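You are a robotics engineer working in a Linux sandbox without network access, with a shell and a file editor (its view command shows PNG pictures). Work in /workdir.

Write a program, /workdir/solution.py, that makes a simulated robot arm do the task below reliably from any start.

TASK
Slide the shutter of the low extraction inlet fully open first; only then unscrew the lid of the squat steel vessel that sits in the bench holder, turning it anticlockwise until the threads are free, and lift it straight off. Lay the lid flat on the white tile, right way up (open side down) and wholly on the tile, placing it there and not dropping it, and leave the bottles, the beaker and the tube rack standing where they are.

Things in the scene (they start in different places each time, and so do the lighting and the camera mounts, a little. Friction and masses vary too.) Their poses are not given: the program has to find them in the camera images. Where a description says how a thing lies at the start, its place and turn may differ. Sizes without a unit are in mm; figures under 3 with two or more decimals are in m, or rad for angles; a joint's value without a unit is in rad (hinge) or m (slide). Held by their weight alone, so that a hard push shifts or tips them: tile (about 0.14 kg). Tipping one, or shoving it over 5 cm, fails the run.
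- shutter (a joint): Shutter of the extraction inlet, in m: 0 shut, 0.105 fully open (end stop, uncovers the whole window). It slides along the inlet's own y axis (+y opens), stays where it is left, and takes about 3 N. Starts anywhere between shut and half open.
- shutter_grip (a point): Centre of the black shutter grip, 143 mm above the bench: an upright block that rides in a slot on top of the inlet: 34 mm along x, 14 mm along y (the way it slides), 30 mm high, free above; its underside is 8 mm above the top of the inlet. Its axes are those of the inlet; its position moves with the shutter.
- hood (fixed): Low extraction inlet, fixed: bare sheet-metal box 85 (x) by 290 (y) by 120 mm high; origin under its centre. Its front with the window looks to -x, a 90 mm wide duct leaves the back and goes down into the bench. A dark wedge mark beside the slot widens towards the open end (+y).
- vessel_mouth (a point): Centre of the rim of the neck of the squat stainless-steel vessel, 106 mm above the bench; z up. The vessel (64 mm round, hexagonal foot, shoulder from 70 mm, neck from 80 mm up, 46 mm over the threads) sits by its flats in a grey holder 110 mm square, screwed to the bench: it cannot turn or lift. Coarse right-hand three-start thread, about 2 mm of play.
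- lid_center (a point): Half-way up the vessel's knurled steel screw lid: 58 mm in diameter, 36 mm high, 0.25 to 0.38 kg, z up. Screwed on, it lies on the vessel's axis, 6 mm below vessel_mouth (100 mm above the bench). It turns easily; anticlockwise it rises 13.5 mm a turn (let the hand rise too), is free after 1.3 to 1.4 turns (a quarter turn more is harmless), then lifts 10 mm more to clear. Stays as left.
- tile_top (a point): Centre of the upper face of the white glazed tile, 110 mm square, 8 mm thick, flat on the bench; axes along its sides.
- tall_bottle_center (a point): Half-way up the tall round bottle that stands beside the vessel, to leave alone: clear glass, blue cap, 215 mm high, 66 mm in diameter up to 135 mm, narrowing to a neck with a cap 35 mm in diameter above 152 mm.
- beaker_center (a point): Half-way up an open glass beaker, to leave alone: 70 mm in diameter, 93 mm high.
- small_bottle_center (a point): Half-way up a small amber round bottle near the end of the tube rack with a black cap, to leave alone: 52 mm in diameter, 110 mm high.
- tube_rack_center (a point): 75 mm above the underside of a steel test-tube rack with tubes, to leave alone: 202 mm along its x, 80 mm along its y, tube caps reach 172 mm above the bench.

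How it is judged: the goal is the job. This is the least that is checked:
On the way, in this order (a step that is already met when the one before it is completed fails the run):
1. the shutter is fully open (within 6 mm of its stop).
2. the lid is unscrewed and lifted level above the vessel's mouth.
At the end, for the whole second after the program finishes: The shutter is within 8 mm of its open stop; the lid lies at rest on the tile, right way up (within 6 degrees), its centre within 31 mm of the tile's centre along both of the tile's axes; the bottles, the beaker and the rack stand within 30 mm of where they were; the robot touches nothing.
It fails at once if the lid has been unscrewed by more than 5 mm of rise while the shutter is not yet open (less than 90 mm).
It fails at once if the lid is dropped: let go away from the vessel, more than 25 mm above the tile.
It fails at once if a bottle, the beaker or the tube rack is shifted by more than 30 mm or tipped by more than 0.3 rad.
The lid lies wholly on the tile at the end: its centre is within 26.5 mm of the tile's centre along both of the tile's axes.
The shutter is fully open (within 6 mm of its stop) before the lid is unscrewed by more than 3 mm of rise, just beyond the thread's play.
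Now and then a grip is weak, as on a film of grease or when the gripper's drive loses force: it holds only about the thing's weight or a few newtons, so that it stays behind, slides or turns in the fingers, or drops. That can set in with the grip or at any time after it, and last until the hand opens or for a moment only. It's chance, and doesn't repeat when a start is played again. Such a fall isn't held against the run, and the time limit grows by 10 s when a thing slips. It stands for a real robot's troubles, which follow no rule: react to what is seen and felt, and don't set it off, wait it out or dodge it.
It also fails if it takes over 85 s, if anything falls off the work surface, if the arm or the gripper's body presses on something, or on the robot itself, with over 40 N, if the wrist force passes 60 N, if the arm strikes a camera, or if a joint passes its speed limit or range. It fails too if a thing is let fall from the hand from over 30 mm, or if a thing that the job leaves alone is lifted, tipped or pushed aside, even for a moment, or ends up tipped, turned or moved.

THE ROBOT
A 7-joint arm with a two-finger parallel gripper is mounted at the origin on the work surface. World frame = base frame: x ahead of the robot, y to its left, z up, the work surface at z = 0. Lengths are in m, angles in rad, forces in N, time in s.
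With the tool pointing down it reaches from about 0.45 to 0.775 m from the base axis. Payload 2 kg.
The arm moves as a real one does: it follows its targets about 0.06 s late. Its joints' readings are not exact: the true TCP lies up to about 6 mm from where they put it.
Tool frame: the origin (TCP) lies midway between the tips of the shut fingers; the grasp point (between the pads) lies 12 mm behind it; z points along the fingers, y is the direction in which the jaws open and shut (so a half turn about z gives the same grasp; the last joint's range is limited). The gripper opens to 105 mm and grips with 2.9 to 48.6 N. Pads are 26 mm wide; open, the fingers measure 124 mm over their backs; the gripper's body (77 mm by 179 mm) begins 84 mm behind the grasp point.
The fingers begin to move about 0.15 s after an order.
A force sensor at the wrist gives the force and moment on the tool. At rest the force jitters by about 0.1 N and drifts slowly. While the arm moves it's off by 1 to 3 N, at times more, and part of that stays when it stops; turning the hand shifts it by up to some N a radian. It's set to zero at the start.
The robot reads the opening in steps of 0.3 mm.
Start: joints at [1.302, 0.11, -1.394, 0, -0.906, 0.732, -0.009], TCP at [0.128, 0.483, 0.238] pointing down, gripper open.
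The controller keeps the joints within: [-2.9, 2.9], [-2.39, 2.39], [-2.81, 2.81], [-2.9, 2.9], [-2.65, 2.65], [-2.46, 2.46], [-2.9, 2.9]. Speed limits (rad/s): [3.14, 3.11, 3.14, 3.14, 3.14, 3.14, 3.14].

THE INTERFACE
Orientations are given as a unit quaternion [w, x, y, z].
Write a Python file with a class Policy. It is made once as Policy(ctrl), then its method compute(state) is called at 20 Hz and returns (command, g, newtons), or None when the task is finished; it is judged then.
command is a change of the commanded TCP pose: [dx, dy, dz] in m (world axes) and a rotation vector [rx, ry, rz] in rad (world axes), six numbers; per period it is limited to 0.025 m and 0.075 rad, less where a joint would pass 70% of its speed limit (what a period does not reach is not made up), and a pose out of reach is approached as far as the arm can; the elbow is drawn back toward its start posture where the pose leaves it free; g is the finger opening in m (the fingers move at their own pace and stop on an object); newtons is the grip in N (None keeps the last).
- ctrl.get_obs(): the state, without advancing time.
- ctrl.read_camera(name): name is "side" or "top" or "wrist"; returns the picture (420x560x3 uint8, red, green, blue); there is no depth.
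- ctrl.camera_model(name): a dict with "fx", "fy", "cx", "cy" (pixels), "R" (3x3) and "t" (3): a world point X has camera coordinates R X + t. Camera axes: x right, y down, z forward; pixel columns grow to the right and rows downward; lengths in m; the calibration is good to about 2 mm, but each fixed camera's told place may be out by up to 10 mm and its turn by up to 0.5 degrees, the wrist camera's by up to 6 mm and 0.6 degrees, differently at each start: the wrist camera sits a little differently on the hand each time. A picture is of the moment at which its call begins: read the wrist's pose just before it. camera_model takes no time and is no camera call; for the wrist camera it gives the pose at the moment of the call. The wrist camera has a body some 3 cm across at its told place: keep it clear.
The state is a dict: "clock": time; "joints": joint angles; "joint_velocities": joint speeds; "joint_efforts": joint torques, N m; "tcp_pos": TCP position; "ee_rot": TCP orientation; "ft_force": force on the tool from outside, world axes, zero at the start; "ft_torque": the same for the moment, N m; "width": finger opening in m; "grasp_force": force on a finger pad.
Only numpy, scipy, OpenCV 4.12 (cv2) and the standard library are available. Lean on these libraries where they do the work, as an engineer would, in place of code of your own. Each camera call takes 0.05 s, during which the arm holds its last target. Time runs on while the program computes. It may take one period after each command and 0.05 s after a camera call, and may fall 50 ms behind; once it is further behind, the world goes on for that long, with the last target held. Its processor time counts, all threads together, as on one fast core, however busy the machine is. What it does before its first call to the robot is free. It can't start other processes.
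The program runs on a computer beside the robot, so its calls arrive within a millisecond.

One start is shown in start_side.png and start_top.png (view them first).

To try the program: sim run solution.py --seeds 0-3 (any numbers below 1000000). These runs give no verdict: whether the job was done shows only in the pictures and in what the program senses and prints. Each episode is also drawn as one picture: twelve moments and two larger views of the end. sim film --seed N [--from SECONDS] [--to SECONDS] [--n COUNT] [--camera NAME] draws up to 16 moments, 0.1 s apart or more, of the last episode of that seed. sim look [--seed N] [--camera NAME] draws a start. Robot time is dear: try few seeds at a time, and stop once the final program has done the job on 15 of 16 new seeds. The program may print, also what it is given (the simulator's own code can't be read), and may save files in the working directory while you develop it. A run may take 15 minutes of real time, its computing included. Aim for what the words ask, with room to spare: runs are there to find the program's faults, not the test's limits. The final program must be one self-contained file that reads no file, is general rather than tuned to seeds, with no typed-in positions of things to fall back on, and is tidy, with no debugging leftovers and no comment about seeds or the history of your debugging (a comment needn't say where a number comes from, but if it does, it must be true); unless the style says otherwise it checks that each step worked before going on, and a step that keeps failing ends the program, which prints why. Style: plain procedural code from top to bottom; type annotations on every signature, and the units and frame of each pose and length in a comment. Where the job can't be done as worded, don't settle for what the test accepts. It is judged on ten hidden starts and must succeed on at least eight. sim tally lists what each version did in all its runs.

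View /workdir/start_side.png

View /workdir/start_top.png

```bash
cd /workdir; ls -la; sim --help; sim run --help; sim look --help; sim film --help; nproc; python3 -c "import cv2,scipy,numpy;print(cv2.__version__,scipy.__version__,numpy.__version__)"
```

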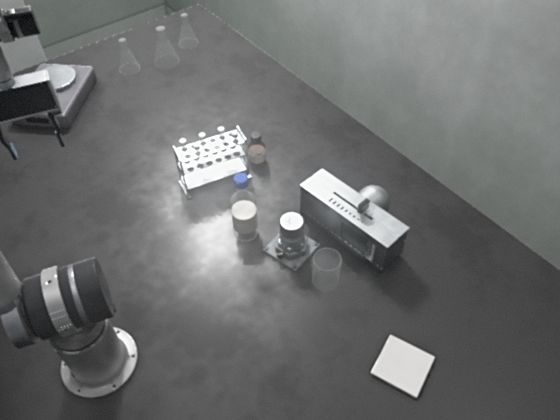

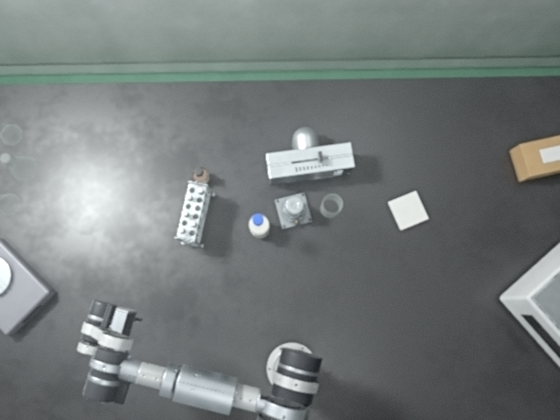

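```text
total 564
drwxr-xr-x  3 agent agent   4096 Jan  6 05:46 .
drwxr-xr-x 23 root  root    4096 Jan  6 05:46 ..
drwxr-xr-x  2 agent agent   4096 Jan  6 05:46 pics
-rw-r--r--  1 agent agent 284260 Jan  1  1970 start_side.png
-rw-r--r--  1 agent agent 275372 Jan  1  1970 start_top.png
usage: sim [-h] {run,look,film,tally} ...

positional arguments:
  {run,look,film,tally}

options:
  -h, --help            show this help message and exit
usage: sim run [-h] [--seeds SEEDS] [--film] program

positional arguments:
  program

options:
  -h, --help     show this help message and exit
  --seeds SEEDS
  --film
usage: sim look [-h] [--seed SEED] [--camera CAMERA]

options:
  -h, --help       show this help message and exit
  --seed SEED
  --camera CAMERA
usage: sim film [-h] [--seed SEED] [--from START] [--to STOP] [--n N]
                [--camera CAMERA]

options:
  -h, --help       show this help message and exit
  --seed SEED
  --from START
  --to STOP
  --n N
  --camera CAMERA
4
4.12.0 1.16.1 2.3.5
```

```bash
cd /workdir; for s in 1 2 3 4 5 6; do sim look --seed $s --camera top; done; sim look --seed 1 --camera wrist; sim look --seed 1; ls pics; sim tally
```

```text
picture: /workdir/pics/look_1.png
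picture: /workdir/pics/look_2.png
picture: /workdir/pics/look_3.png
picture: /workdir/pics/look_4.png
picture: /workdir/pics/look_5.png
picture: /workdir/pics/look_6.png
picture: /workdir/pics/look_7.png
picture: /workdir/pics/look_8.png
look_1.png
look_2.png
look_3.png
look_4.png
look_5.png
look_6.png
look_7.png
look_8.png
no runs yet
```

```bash
cd /workdir; python3 -c "
import cv2,numpy as np
im=[cv2.imread(f'pics/look_{i}.png') for i in range(1,9)]
print([i.shape for i in im])
cv2.imwrite('m.png',np.vstack([np.hstack(im[0:3]),np.hstack(im[3:6])]))
"
```

View /workdir/m.png

View /workdir/pics/look_7.png

```text
[(420, 560, 3), (420, 560, 3), (420, 560, 3), (420, 560, 3), (420, 560, 3), (420, 560, 3), (420, 560, 3), (420, 560, 3)]
```

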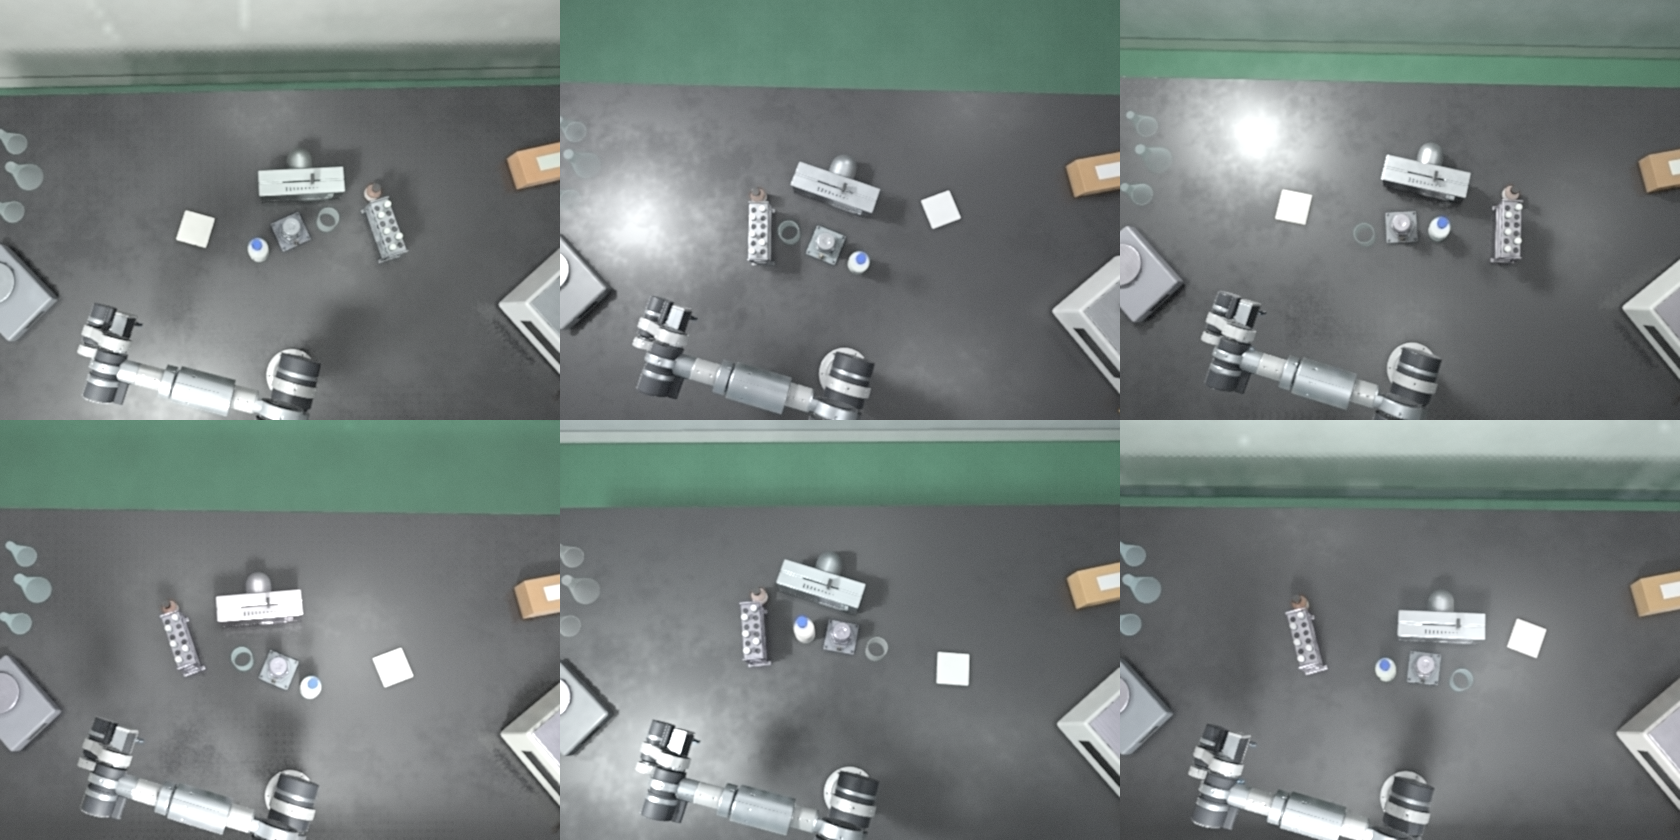

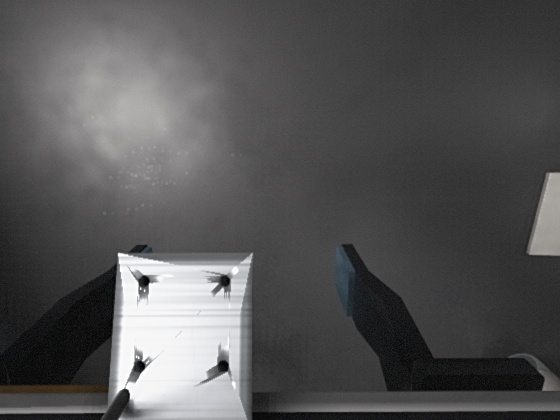

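```bash
cd /workdir; mkdir -p d; cat > probe.py <<'E'
import numpy as np, cv2, pickle, time
from scipy.spatial.transform import Rotation as Ro
np.set_printoptions(precision=4,suppress=True)
class Policy:
    def __init__(s,c):
        s.c=c
    def compute(s,st):
        out={}
        for n in ['top','side','wrist']:
            m=s.c.camera_model(n); im=s.c.read_camera(n); out[n]=(m,im)
            R=np.array(m['R']);t=np.array(m['t'])
            print(n,m['fx'],m['fy'],m['cx'],m['cy'],-R.T@t,R)
        print(st)
        Rt=Ro.from_quat(st['ee_rot'],scalar_first=True).as_matrix()
        print(Rt, 'cam in tool',Rt.T@(-R.T@t-st['tcp_pos']),Rt.T@R.T)
        pickle.dump(out,open('d/start_%d.pkl'%(time.time()*1000),'wb'))
        return None
E
sim run probe.py --seeds 0; ls d pics
```

```text
seed 0: ran (1.45 s)
  peaks (forces smoothed over 0.04 s; joint_speed as a share of its limit): {'wrist_N': 0.02, 'joint_speed': 0.0}
  printed:
    top 492.48148553909846 492.48148553909846 278.19625196906463 216.6755281266997 [0.2235 0.0319 1.7362] [[-0.0101 -0.9999  0.0002]
     [-0.9826  0.0099 -0.1852]
     [ 0.1852 -0.0021 -0.9827]]
    side 522.5535482596991 522.5535482596991 277.5450688635843 216.46563269379584 [ 0.0166 -0.6571  1.1059] [[ 0.8042 -0.5944  0.0014]
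     [-0.4512 -0.6121 -0.6494]
     [ 0.3869  0.5216 -0.7604]]
    wrist 330.3663666349423 330.3663666349423 276.6437062108533 210.23073987523247 [0.1615 0.5549 0.4157] [[ 0.9663 -0.2575 -0.0009]
     [-0.2479 -0.9312  0.2674]
     [-0.0696 -0.2582 -0.9636]]
    {'clock': 0.0, 'joints': array([ 1.3021,  0.1107, -1.3945,  0.0001, -0.9061,  0.7317, -0.0089]), 'joint_velocities': array([-0.0007, -0.0002, -0.0006,  0.    ,  0.0002,  0.0004, -0.0001]), 'joint_efforts': array([ -0.0084, -21.0734,  20.5087,  -0.5434,   1.4417,   0.0095,
             0.006 ]), 'tcp_pos': array([0.1283, 0.483 , 0.2379]), 'ee_rot': array([-0.0006, -0.6095,  0.7927, -0.0004]), 'ft_force': array([0., 0., 0.]), 'ft_torque': array([-0.0041, -0.0027, -0.0062]), 'grasp_force': 0.0, 'width': 0.105144}
    [[-0.2569 -0.9664 -0.0004]
     [-0.9664  0.2569 -0.0013]
     [ 0.0014  0.0001 -1.    ]] cam in tool [-0.0778 -0.0135 -0.1779] [[ 0.0006  0.964   0.266 ]
     [-1.      0.0004  0.0009]
     [ 0.0008 -0.266   0.964 ]]
1 run
d:
start_1799215617961.pkl

pics:
look_1.png
look_2.png
look_3.png
look_4.png
look_5.png
look_6.png
look_7.png
look_8.png
```

```bash
cd /workdir; mkdir -p L; time (for s in $(seq 10 33); do for c in top side; do f=$(sim look --seed $s --camera $c | awk '{print $2}'); mv $f L/${c}_$s.png; done; done); python3 -c "
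import cv2,numpy as np
im=[cv2.imread(f'L/top_{i}.png')[90:310,130:450] for i in range(10,34)]
cv2.imwrite('m.png',np.vstack([np.hstack(im[i:i+4]) for i in range(0,24,4)]))
im=[cv2.imread(f'L/side_{i}.png')[60:,100:500] for i in range(10,22)]
cv2.imwrite('m2.png',np.vstack([np.hstack(im[i:i+4]) for i in range(0,12,4)]))
"
```

View /workdir/m.png

View /workdir/m2.png

```text

real	1m21.332s
user	0m1.439s
sys	0m0.278s
```

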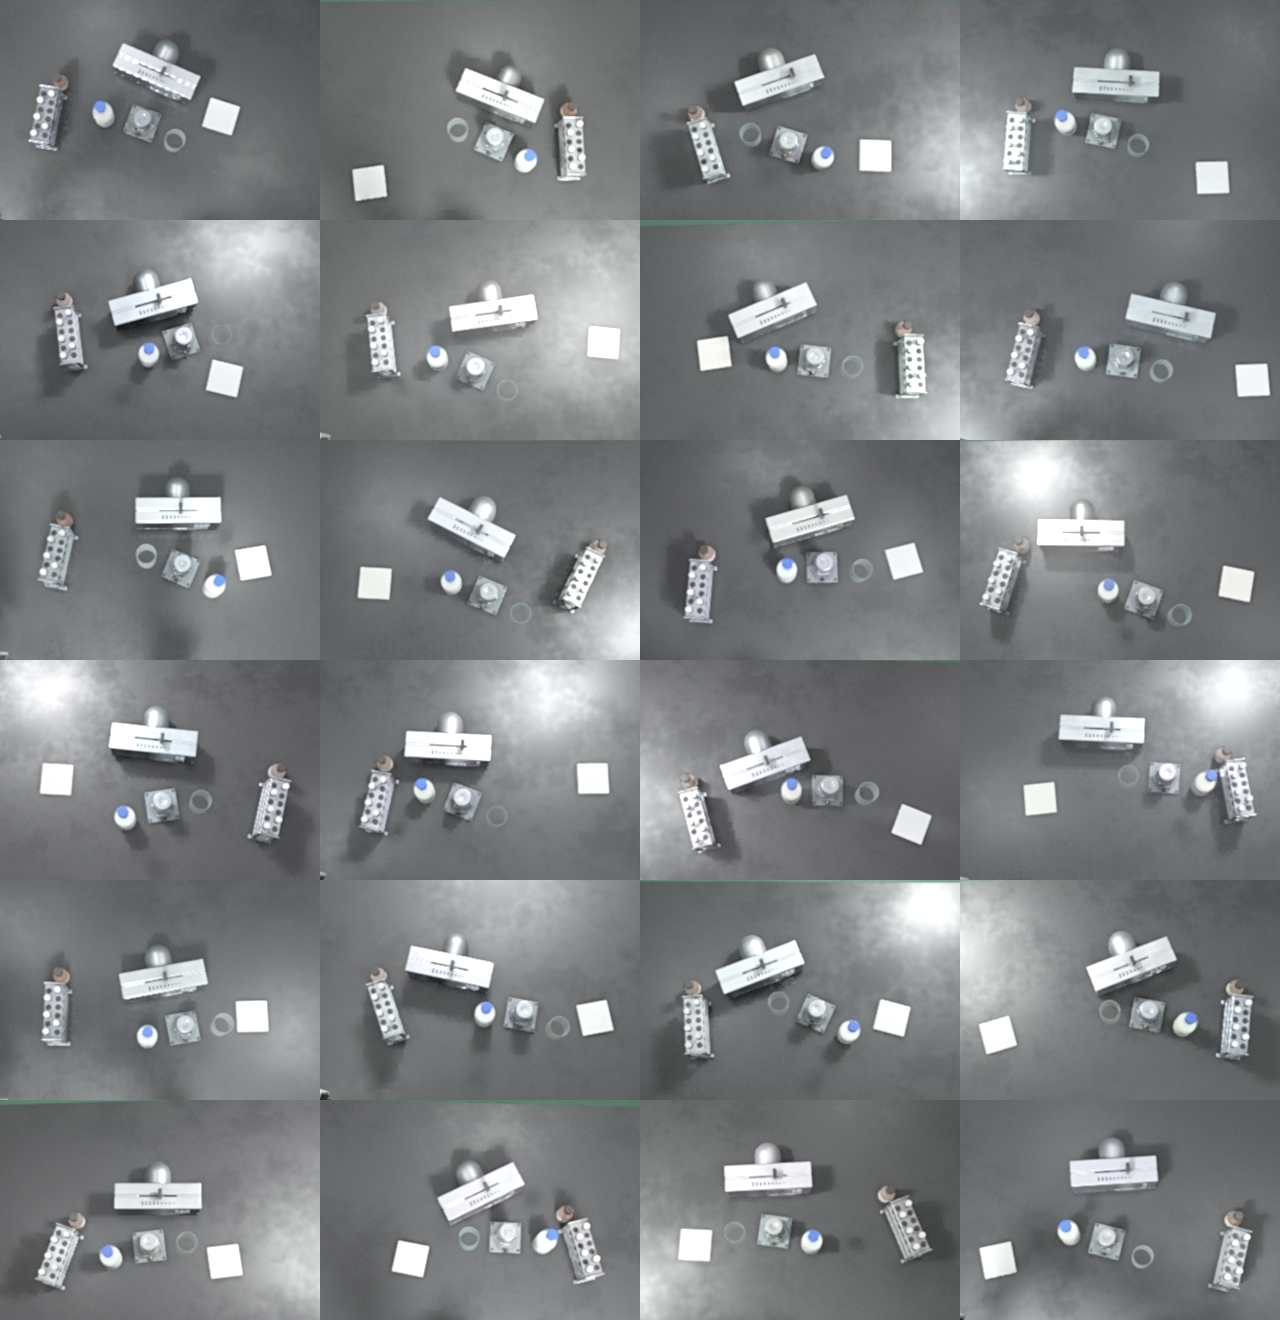

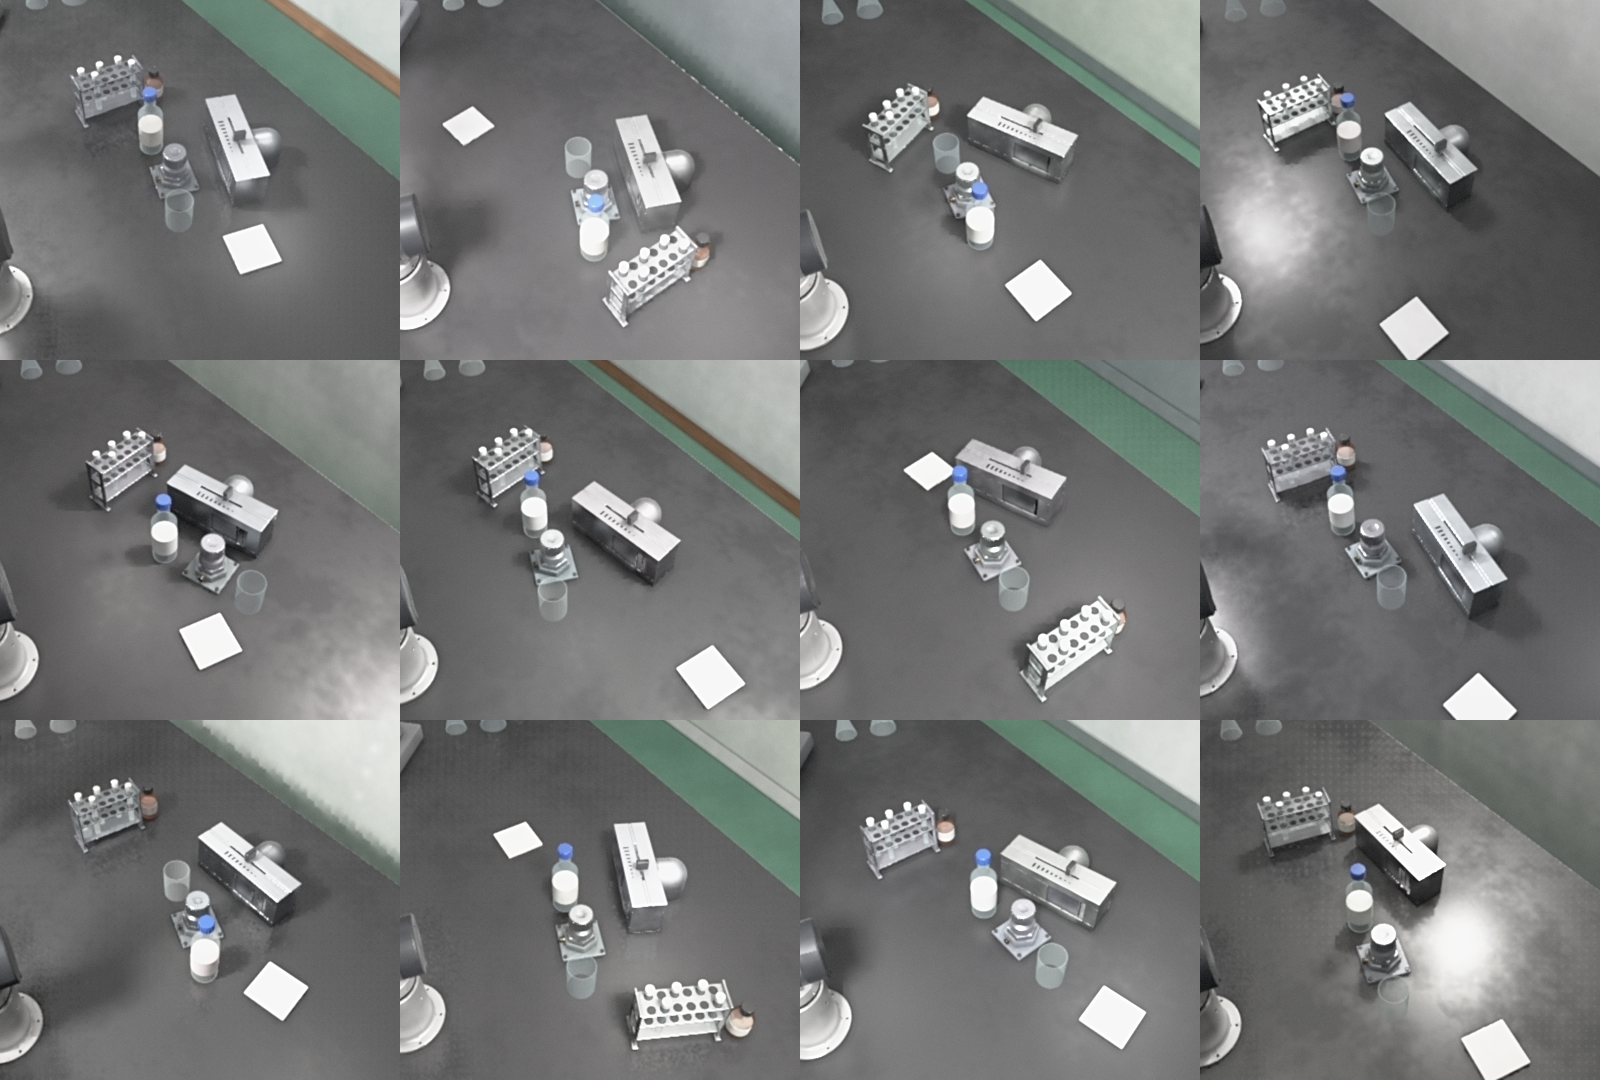

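```bash
cd /workdir; cat > vis.py <<'E'
import numpy as np, cv2
def project(cam,P):
    c=np.asarray(P)@np.asarray(cam['R']).T+cam['t']
    return np.stack([cam['fx']*c[...,0]/c[...,2]+cam['cx'],cam['fy']*c[...,1]/c[...,2]+cam['cy']],-1)
def plan(view,z,lo,hi,res):
    cam,im=view
    K=np.array([[cam['fx'],0,cam['cx']],[0,cam['fy'],cam['cy']],[0,0,1]])
    R=np.asarray(cam['R'])
    H=K@np.column_stack([R[:,0]*res,R[:,1]*res,R@[lo[0],lo[1],z]+cam['t']])
    n=np.round((np.asarray(hi)-lo)/res).astype(int)+1
    return cv2.warpPerspective(im,H,(int(n[0]),int(n[1])),flags=cv2.INTER_LINEAR|cv2.WARP_INVERSE_MAP,borderMode=cv2.BORDER_REPLICATE).astype(np.float32)
def rect_search(view,z,size,lo,hi,res,yaws,soft=6.):
    g=plan(view,z,lo,hi,res).mean(2)
    g=cv2.GaussianBlur(g,(0,0),0.8)
    gx=cv2.Sobel(g,-1,1,0)/8;gy=cv2.Sobel(g,-1,0,1)/8
    n=np.hypot(gx,gy)+soft; gx/=n;gy/=n
    r=int(np.hypot(*size)/2/res)+3
    best=np.full(g.shape,-9.,np.float32);by=np.zeros(g.shape)
    Y,X=np.mgrid[-r:r+1,-r:r+1].astype(np.float32)
    for yaw in yaws:
        sides=[]
        for k in range(4):
            c,s=np.cos(yaw+k*np.pi/2),np.sin(yaw+k*np.pi/2)
            ker=np.clip(1-abs(X*c+Y*s-size[k%2]/2/res),0,1)*(abs(Y*c-X*s)<size[1-k%2]/2/res)
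            sides.append(cv2.filter2D((-c*gx-s*gy).astype(np.float32),-1,(ker/ker.sum()).astype(np.float32),borderType=cv2.BORDER_CONSTANT))
        sc=(np.mean(sides,0)+np.min(sides,0))/2
        by[sc>best]=yaw;best=np.maximum(best,sc)
    return best,by
def peak(sc,lo,res):
    _,v,_,p=cv2.minMaxLoc(sc); return np.asarray(lo)+np.array(p)*res,v,p
def coarse(top,dbg=False):
    lo=np.array([.2,-.65]);hi=np.array([.9,.65]);res=.003
    o={}
    p=plan(top,.21,lo,hi,res); b=cv2.GaussianBlur(p[...,2]-p[...,:2].max(2),(0,0),3)
    o['cap']=peak(b,lo,res)[:2]
    for name,z,size,yaws in [('hood',.12,(.085,.29),np.radians(np.arange(-60,61,3))),('tile',.008,(.11,.11),np.radians(np.arange(0,90,5))),('holder',.01,(.11,.11),np.radians(np.arange(0,90,5)))]:
        sc,by=rect_search(top,z,size,lo,hi,res,yaws)
        if name=='holder': cv2.circle(sc,tp,25,-1,-1)
        xy,v,tp=peak(sc,lo,res); s2=sc.copy();cv2.circle(s2,tp,10,-1,-1)
        o[name]=(xy,float(by[tp[1],tp[0]]),round(v,2),round(float(s2.max()),2))
    return o
E
cat > t1.py <<'E'
from vis import *; import pickle,glob,time
np.set_printoptions(precision=3,suppress=True)
cam=pickle.load(open(glob.glob('d/start*')[0],'rb'))['top'][0]
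for s in range(10,34):
    t=time.process_time();o=coarse((cam,cv2.imread(f'L/top_{s}.png')[...,::-1].copy()))
    print(s,[(k,v[0],round(v[1],2))+v[2:] for k,v in o.items()].__repr__().replace('array',''),round(np.linalg.norm(o['cap'][0]-o['holder'][0]),3),round(time.process_time()-t,1))
E
python3 t1.py
```

```text
10 [('cap', ([0.581, 0.184]), 68.41), ('hood', ([0.722, 0.001]), -0.42, 0.79, 0.33), ('tile', ([ 0.584, -0.233]), 1.22, 0.83, 0.68), ('holder', ([0.563, 0.052]), 1.22, 0.68, 0.4)] 0.133 1.5
11 [('cap', ([ 0.422, -0.164]), 50.54), ('hood', ([ 0.638, -0.077]), -0.42, 0.82, 0.27), ('tile', ([0.356, 0.376]), 0.09, 0.83, 0.72), ('holder', ([ 0.494, -0.059]), 1.13, 0.72, 0.38)] 0.127 1.6
12 [('cap', ([ 0.428, -0.089]), 65.38), ('hood', ([0.692, 0.058]), 0.31, 0.78, 0.24), ('tile', ([ 0.443, -0.278]), 1.48, 0.82, 0.64), ('holder', ([0.485, 0.031]), 1.22, 0.64, 0.3)] 0.133 1.5
13 [('cap', ([0.551, 0.178]), 63.99), ('hood', ([0.683, 0.001]), -0.05, 0.76, 0.25), ('tile', ([ 0.365, -0.332]), 0.0, 0.83, 0.68), ('holder', ([0.536, 0.049]), 1.4, 0.67, 0.31)] 0.13 1.5
14 [('cap', ([0.509, 0.028]), 66.84), ('hood', ([0.686, 0.01 ]), 0.26, 0.78, 0.31), ('tile', ([ 0.434, -0.239]), 1.31, 0.84, 0.59), ('holder', ([ 0.569, -0.089]), 0.26, 0.59, 0.37)] 0.131 1.5
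15 [('cap', ([0.5  , 0.136]), 56.21), ('hood', ([ 0.647, -0.059]), 0.16, 0.74, 0.23), ('tile', ([ 0.563, -0.455]), 1.48, 0.7, 0.55), ('holder', ([0.464, 0.004]), 1.13, 0.55, 0.37)] 0.137 1.6
16 [('cap', ([0.497, 0.073]), 65.86), ('hood', ([0.656, 0.082]), 0.42, 0.82, 0.31), ('tile', ([0.53 , 0.295]), 0.17, 0.84, 0.66), ('holder', ([ 0.497, -0.062]), 1.48, 0.66, 0.37)] 0.135 1.5
17 [('cap', ([0.497, 0.109]), 64.4), ('hood', ([ 0.632, -0.182]), -0.26, 0.77, 0.23), ('tile', ([ 0.425, -0.479]), 0.0, 0.83, 0.7), ('holder', ([ 0.5  , -0.023]), 1.4, 0.69, 0.28)] 0.132 1.6
18 [('cap', ([ 0.467, -0.194]), 62.5), ('hood', ([ 0.725, -0.074]), 0.0, 0.83, 0.26), ('tile', ([ 0.56 , -0.344]), 0.17, 0.8, 0.68), ('holder', ([ 0.542, -0.086]), 1.13, 0.68, 0.35)] 0.131 1.5
19 [('cap', ([0.482, 0.088]), 60.42), ('hood', ([0.665, 0.016]), -0.47, 0.77, 0.28), ('tile', ([0.494, 0.361]), 1.48, 0.84, 0.62), ('holder', ([ 0.449, -0.038]), 1.22, 0.61, 0.47)] 0.13 1.5
20 [('cap', ([0.524, 0.031]), 71.19), ('hood', ([ 0.695, -0.047]), 0.26, 0.8, 0.21), ('tile', ([ 0.566, -0.383]), 0.26, 0.82, 0.68), ('holder', ([ 0.545, -0.092]), 0.0, 0.68, 0.47)] 0.125 1.5
21 [('cap', ([0.455, 0.028]), 52.15), ('hood', ([0.65 , 0.121]), 0.0, 0.71, 0.27), ('tile', ([ 0.485, -0.425]), 1.4, 0.85, 0.62), ('holder', ([ 0.431, -0.095]), 1.22, 0.61, 0.3)] 0.125 1.6
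22 [('cap', ([0.434, 0.112]), 67.73), ('hood', ([0.695, 0.01 ]), -0.1, 0.75, 0.22), ('tile', ([0.584, 0.358]), 1.48, 0.81, 0.66), ('holder', ([ 0.482, -0.017]), 0.09, 0.66, 0.38)] 0.138 1.6
23 [('cap', ([0.524, 0.178]), 68.36), ('hood', ([0.671, 0.097]), -0.05, 0.77, 0.24), ('tile', ([ 0.578, -0.419]), 0.0, 0.82, 0.62), ('holder', ([0.497, 0.049]), 1.22, 0.62, 0.3)] 0.132 1.5
24 [('cap', ([0.524, 0.019]), 59.92), ('hood', ([0.611, 0.109]), 0.37, 0.75, 0.33), ('tile', ([ 0.413, -0.404]), 1.13, 0.83, 0.61), ('holder', ([ 0.536, -0.11 ]), 0.0, 0.61, 0.35)] 0.13 1.5
25 [('cap', ([ 0.545, -0.299]), 58.55), ('hood', ([0.731, 0.049]), -0.05, 0.77, 0.28), ('tile', ([0.509, 0.271]), 0.09, 0.83, 0.6), ('holder', ([ 0.581, -0.173]), 1.48, 0.59, 0.39)] 0.131 1.5
26 [('cap', ([0.431, 0.034]), 58.48), ('hood', ([ 0.623, -0.023]), 0.16, 0.78, 0.29), ('tile', ([ 0.512, -0.341]), 0.0, 0.81, 0.7), ('holder', ([ 0.473, -0.092]), 0.17, 0.69, 0.31)] 0.133 1.5
27 [('cap', ([ 0.509, -0.026]), 68.58), ('hood', ([0.671, 0.094]), -0.21, 0.79, 0.26), ('tile', ([ 0.506, -0.419]), 0.17, 0.85, 0.67), ('holder', ([ 0.521, -0.158]), 1.4, 0.67, 0.34)] 0.133 1.6
28 [('cap', ([ 0.449, -0.173]), 62.31), ('hood', ([0.668, 0.124]), 0.37, 0.79, 0.34), ('tile', ([ 0.506, -0.338]), 1.31, 0.83, 0.62), ('holder', ([ 0.527, -0.068]), 1.13, 0.62, 0.33)] 0.131 1.5
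29 [('cap', ([ 0.473, -0.23 ]), 69.37), ('hood', ([ 0.68, -0.05]), 0.37, 0.76, 0.3), ('tile', ([0.455, 0.421]), 0.26, 0.81, 0.64), ('holder', ([ 0.521, -0.107]), 1.4, 0.64, 0.34)] 0.132 1.5
30 [('cap', ([0.437, 0.16 ]), 64.75), ('hood', ([ 0.635, -0.005]), 0.0, 0.76, 0.23), ('tile', ([ 0.425, -0.239]), 0.09, 0.83, 0.68), ('holder', ([0.479, 0.025]), 0.09, 0.68, 0.36)] 0.141 1.4
31 [('cap', ([ 0.485, -0.236]), 64.17), ('hood', ([ 0.65 , -0.014]), 0.47, 0.8, 0.29), ('tile', ([0.437, 0.235]), 1.4, 0.84, 0.73), ('holder', ([ 0.509, -0.101]), 1.48, 0.74, 0.44)] 0.137 1.5
32 [('cap', ([ 0.482, -0.05 ]), 67.69), ('hood', ([0.704, 0.097]), 0.05, 0.8, 0.22), ('tile', ([0.488, 0.361]), 1.48, 0.8, 0.7), ('holder', ([0.533, 0.079]), 1.4, 0.7, 0.47)] 0.139 1.6
33 [('cap', ([0.518, 0.166]), 66.99), ('hood', ([0.722, 0.01 ]), 0.05, 0.8, 0.24), ('tile', ([0.434, 0.421]), 0.17, 0.82, 0.73), ('holder', ([0.497, 0.034]), 1.31, 0.73, 0.34)] 0.134 1.6
```

```bash
cd /workdir; cat vis.py > probe.py; cat >> probe.py <<'E'
import pickle,time
from scipy.spatial.transform import Rotation as Ro
np.set_printoptions(precision=4,suppress=True,linewidth=200)
def down(yaw): return Ro.from_euler('z',yaw)*Ro.from_euler('y',np.pi)
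class Policy:
    def __init__(s,c):
        s.c=c; s.g=s.run(); s.log=[]; s.pics=[]; s.w=.105
    def compute(s,st):
        s.st=st; r=next(s.g,None); s.log.append((st,s.p.copy(),s.yaw)); return r
    def move(s,p,yaw,v=.25,w=1.0):
        p0=s.p.copy();y0=s.yaw;p=np.array(p)
        n=int(max(np.linalg.norm(p-p0)/v,abs(yaw-y0)/w*1.05,.4)*20)+1
        for i in range(1,n+1):
            u=i/n;u=u*u*(3-2*u)
            q=p0+(p-p0)*u;y=y0+(yaw-y0)*u
            cmd=np.r_[q-s.p,0,0,y-s.yaw]; s.p=q;s.yaw=y
            yield cmd,s.w,20
        for i in range(8): yield np.zeros(6),s.w,20
        print(round(s.st['clock'],2),s.p,round(yaw,2),'err',(s.st['tcp_pos']-s.p)*1e3,(Ro.from_quat(s.st['ee_rot'],scalar_first=True)*down(yaw).inv()).as_rotvec(),s.st['joints'].round(2),s.st['ft_force'].round(1))
    def snap(s,tag):
        o={'tag':tag,'st':s.c.get_obs()}
        for n in ['wrist','top','side']:
            m=s.c.camera_model(n); o[n]=(m,s.c.read_camera(n))
        s.pics.append(o); return o
    def run(s):
        s.p=np.array(s.st['tcp_pos']); R=Ro.from_quat(s.st['ee_rot'],scalar_first=True).as_matrix(); s.yaw=np.arctan2(-R[1,0],-R[0,0])
        o=coarse(s.snap('start')['top']); print(o)
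        yield from s.move([.35,.38,.27],.8)
        h=o['hood'][0];hy=o['hood'][1]
        yield from s.move([*h,.27],hy); s.snap('hood')
        yield from s.move([*h,.2],hy); s.snap('hood')
        s.w=0
        yield from s.move([*h,.27],hy,v=.05); s.snap('hoodshut'); s.w=.105
        v=o['holder'][0]
        yield from s.move([*v,.25],-2.5); s.snap('v')
        for y in (-1.57,0,1.57,2.5):
            yield from s.move([*v,.25],y); s.snap('v')
        yield from s.move([*v,.17],1.57); s.snap('v')
        yield from s.move([*v,.25],1.57)
        t=o['tile'][0]
        yield from s.move([*t,.25],np.arctan2(t[1],t[0])); s.snap('t')
        pickle.dump((s.pics,s.log),open('d/survey_%d.pkl'%(time.time()*1000),'wb'))
E
time sim run probe.py --seeds 0; cat > show.py <<'E'
import pickle,glob,cv2,numpy as np,sys
pics,log=pickle.load(open(sorted(glob.glob('d/survey*'))[-1],'rb'))
im=[p['wrist'][1][...,::-1] for p in pics][1:]
im=im[:3]+im[4:]
cv2.imwrite('m.png',np.vstack([np.hstack(im[i:i+3]) for i in range(0,9,3)]))
im=[cv2.resize(p['side'][1][40:300,170:400,::-1],None,fx=2.4,fy=2.4,interpolation=cv2.INTER_CUBIC) for p in pics][4:10]
cv2.imwrite('m2.png',np.vstack([np.hstack(im[i:i+3]) for i in range(0,6,3)]))
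E
python3 show.py
```

View /workdir/m.png

View /workdir/m2.png

```text
seed 0: ran (25.0 s, 1.05 s of it while the program computed)
  peaks (forces smoothed over 0.04 s; joint_speed as a share of its limit): {'wrist_N': 1.78, 'joint_speed': 0.45}
  printed:
    {'cap': (array([ 0.389, -0.119]), 66.33541107177734), 'hood': (array([0.698, 0.043]), -0.3141592653589793, 0.76, 0.24), 'tile': (array([ 0.584, -0.413]), 0.2617993877991494, 0.83, 0.71), 'holder': (array([ 0.452, -0.005]), 1.1344640137963142, 0.71, 0.37)}
    2.6 [0.35 0.38 0.27] 0.8 err [ 0.3059 -0.3638  0.8975] [ 0.0003 -0.0002 -0.001 ] [ 0.82  0.15 -1.28  0.   -0.91  0.8   0.02] [-0.  -0.2 -0.1]
    4.95 [0.698 0.043 0.27 ] -0.31 err [ 1.2376 -0.204   0.0833] [ 0.0001 -0.0005 -0.0008] [ 0.05  0.68 -0.63  0.   -0.7   1.13  0.37] [ 0.5 -0.7 -0.2]
    5.95 [0.698 0.043 0.2  ] -0.31 err [-0.7964 -0.328  -0.0812] [-0.      0.0022 -0.0008] [ 0.05  0.67 -0.8   0.   -0.68  0.99  0.37] [ 0.8 -0.9  0.1]
    7.95 [0.698 0.043 0.27 ] -0.31 err [0.4896 0.557  1.1699] [ 0.0001 -0.001   0.0004] [ 0.06  0.68 -0.64  0.   -0.68  1.14  0.37] [ 0.7 -0.6 -0.1]
    10.8 [ 0.452 -0.005  0.25 ] -2.5 err [ 0.082   0.5302 -0.0526] [0.0001 0.0013 0.0005] [-0.02 -0.02 -1.5   0.   -0.93  0.73  2.48] [-0.9 -1.3  0.1]
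    12.35 [ 0.452 -0.005  0.25 ] -1.57 err [-1.0667  0.3035 -0.0665] [ 0.0001  0.0015 -0.0003] [-0.02 -0.02 -1.5   0.   -0.94  0.72  1.55] [ 0.1 -1.1 -0.4]
    14.55 [ 0.452 -0.005  0.25 ] 0 err [0.0892 0.2824 0.6833] [ 0.0001 -0.0002  0.0001] [-0.02 -0.02 -1.49  0.   -0.95  0.72 -0.02] [ 0.5 -0.6  0. ]
    16.75 [ 0.452 -0.005  0.25 ] 1.57 err [0.0989 0.269  0.6067] [ 0.0001 -0.      0.0001] [-0.02 -0.02 -1.49  0.   -0.95  0.71 -1.59] [-0.4  0.2  0. ]
    18.3 [ 0.452 -0.005  0.25 ] 2.5 err [-0.0286  0.2812  0.5423] [0.0001 0.0002 0.0001] [-0.02 -0.02 -1.49  0.   -0.95  0.71 -2.52] [-0.6 -0.3  0. ]
    19.85 [ 0.452 -0.005  0.17 ] 1.57 err [0.234  0.2737 0.7228] [0.0001 0.0005 0.0003] [-0.02  0.01 -1.64  0.   -0.9   0.59 -1.59] [-0.3  0.1  0. ]
    20.85 [ 0.452 -0.005  0.25 ] 1.57 err [ 0.0412  0.2784 -0.555 ] [0.0001 0.0013 0.0001] [-0.02 -0.02 -1.49  0.   -0.95  0.71 -1.59] [-0.1  0.   0.3]
    23.55 [ 0.584 -0.413  0.25 ] -0.62 err [ 0.2636 -1.1086  2.4273] [-0.0019 -0.0028 -0.0016] [-0.62  0.73 -0.6   0.   -0.67  1.13 -0.01] [ 0.5 -0.6  0. ]
seed 0 drawn, picture: /workdir/pics/film_2_0.png
1 run

real	0m25.620s
user	0m0.032s
sys	0m0.007s
```

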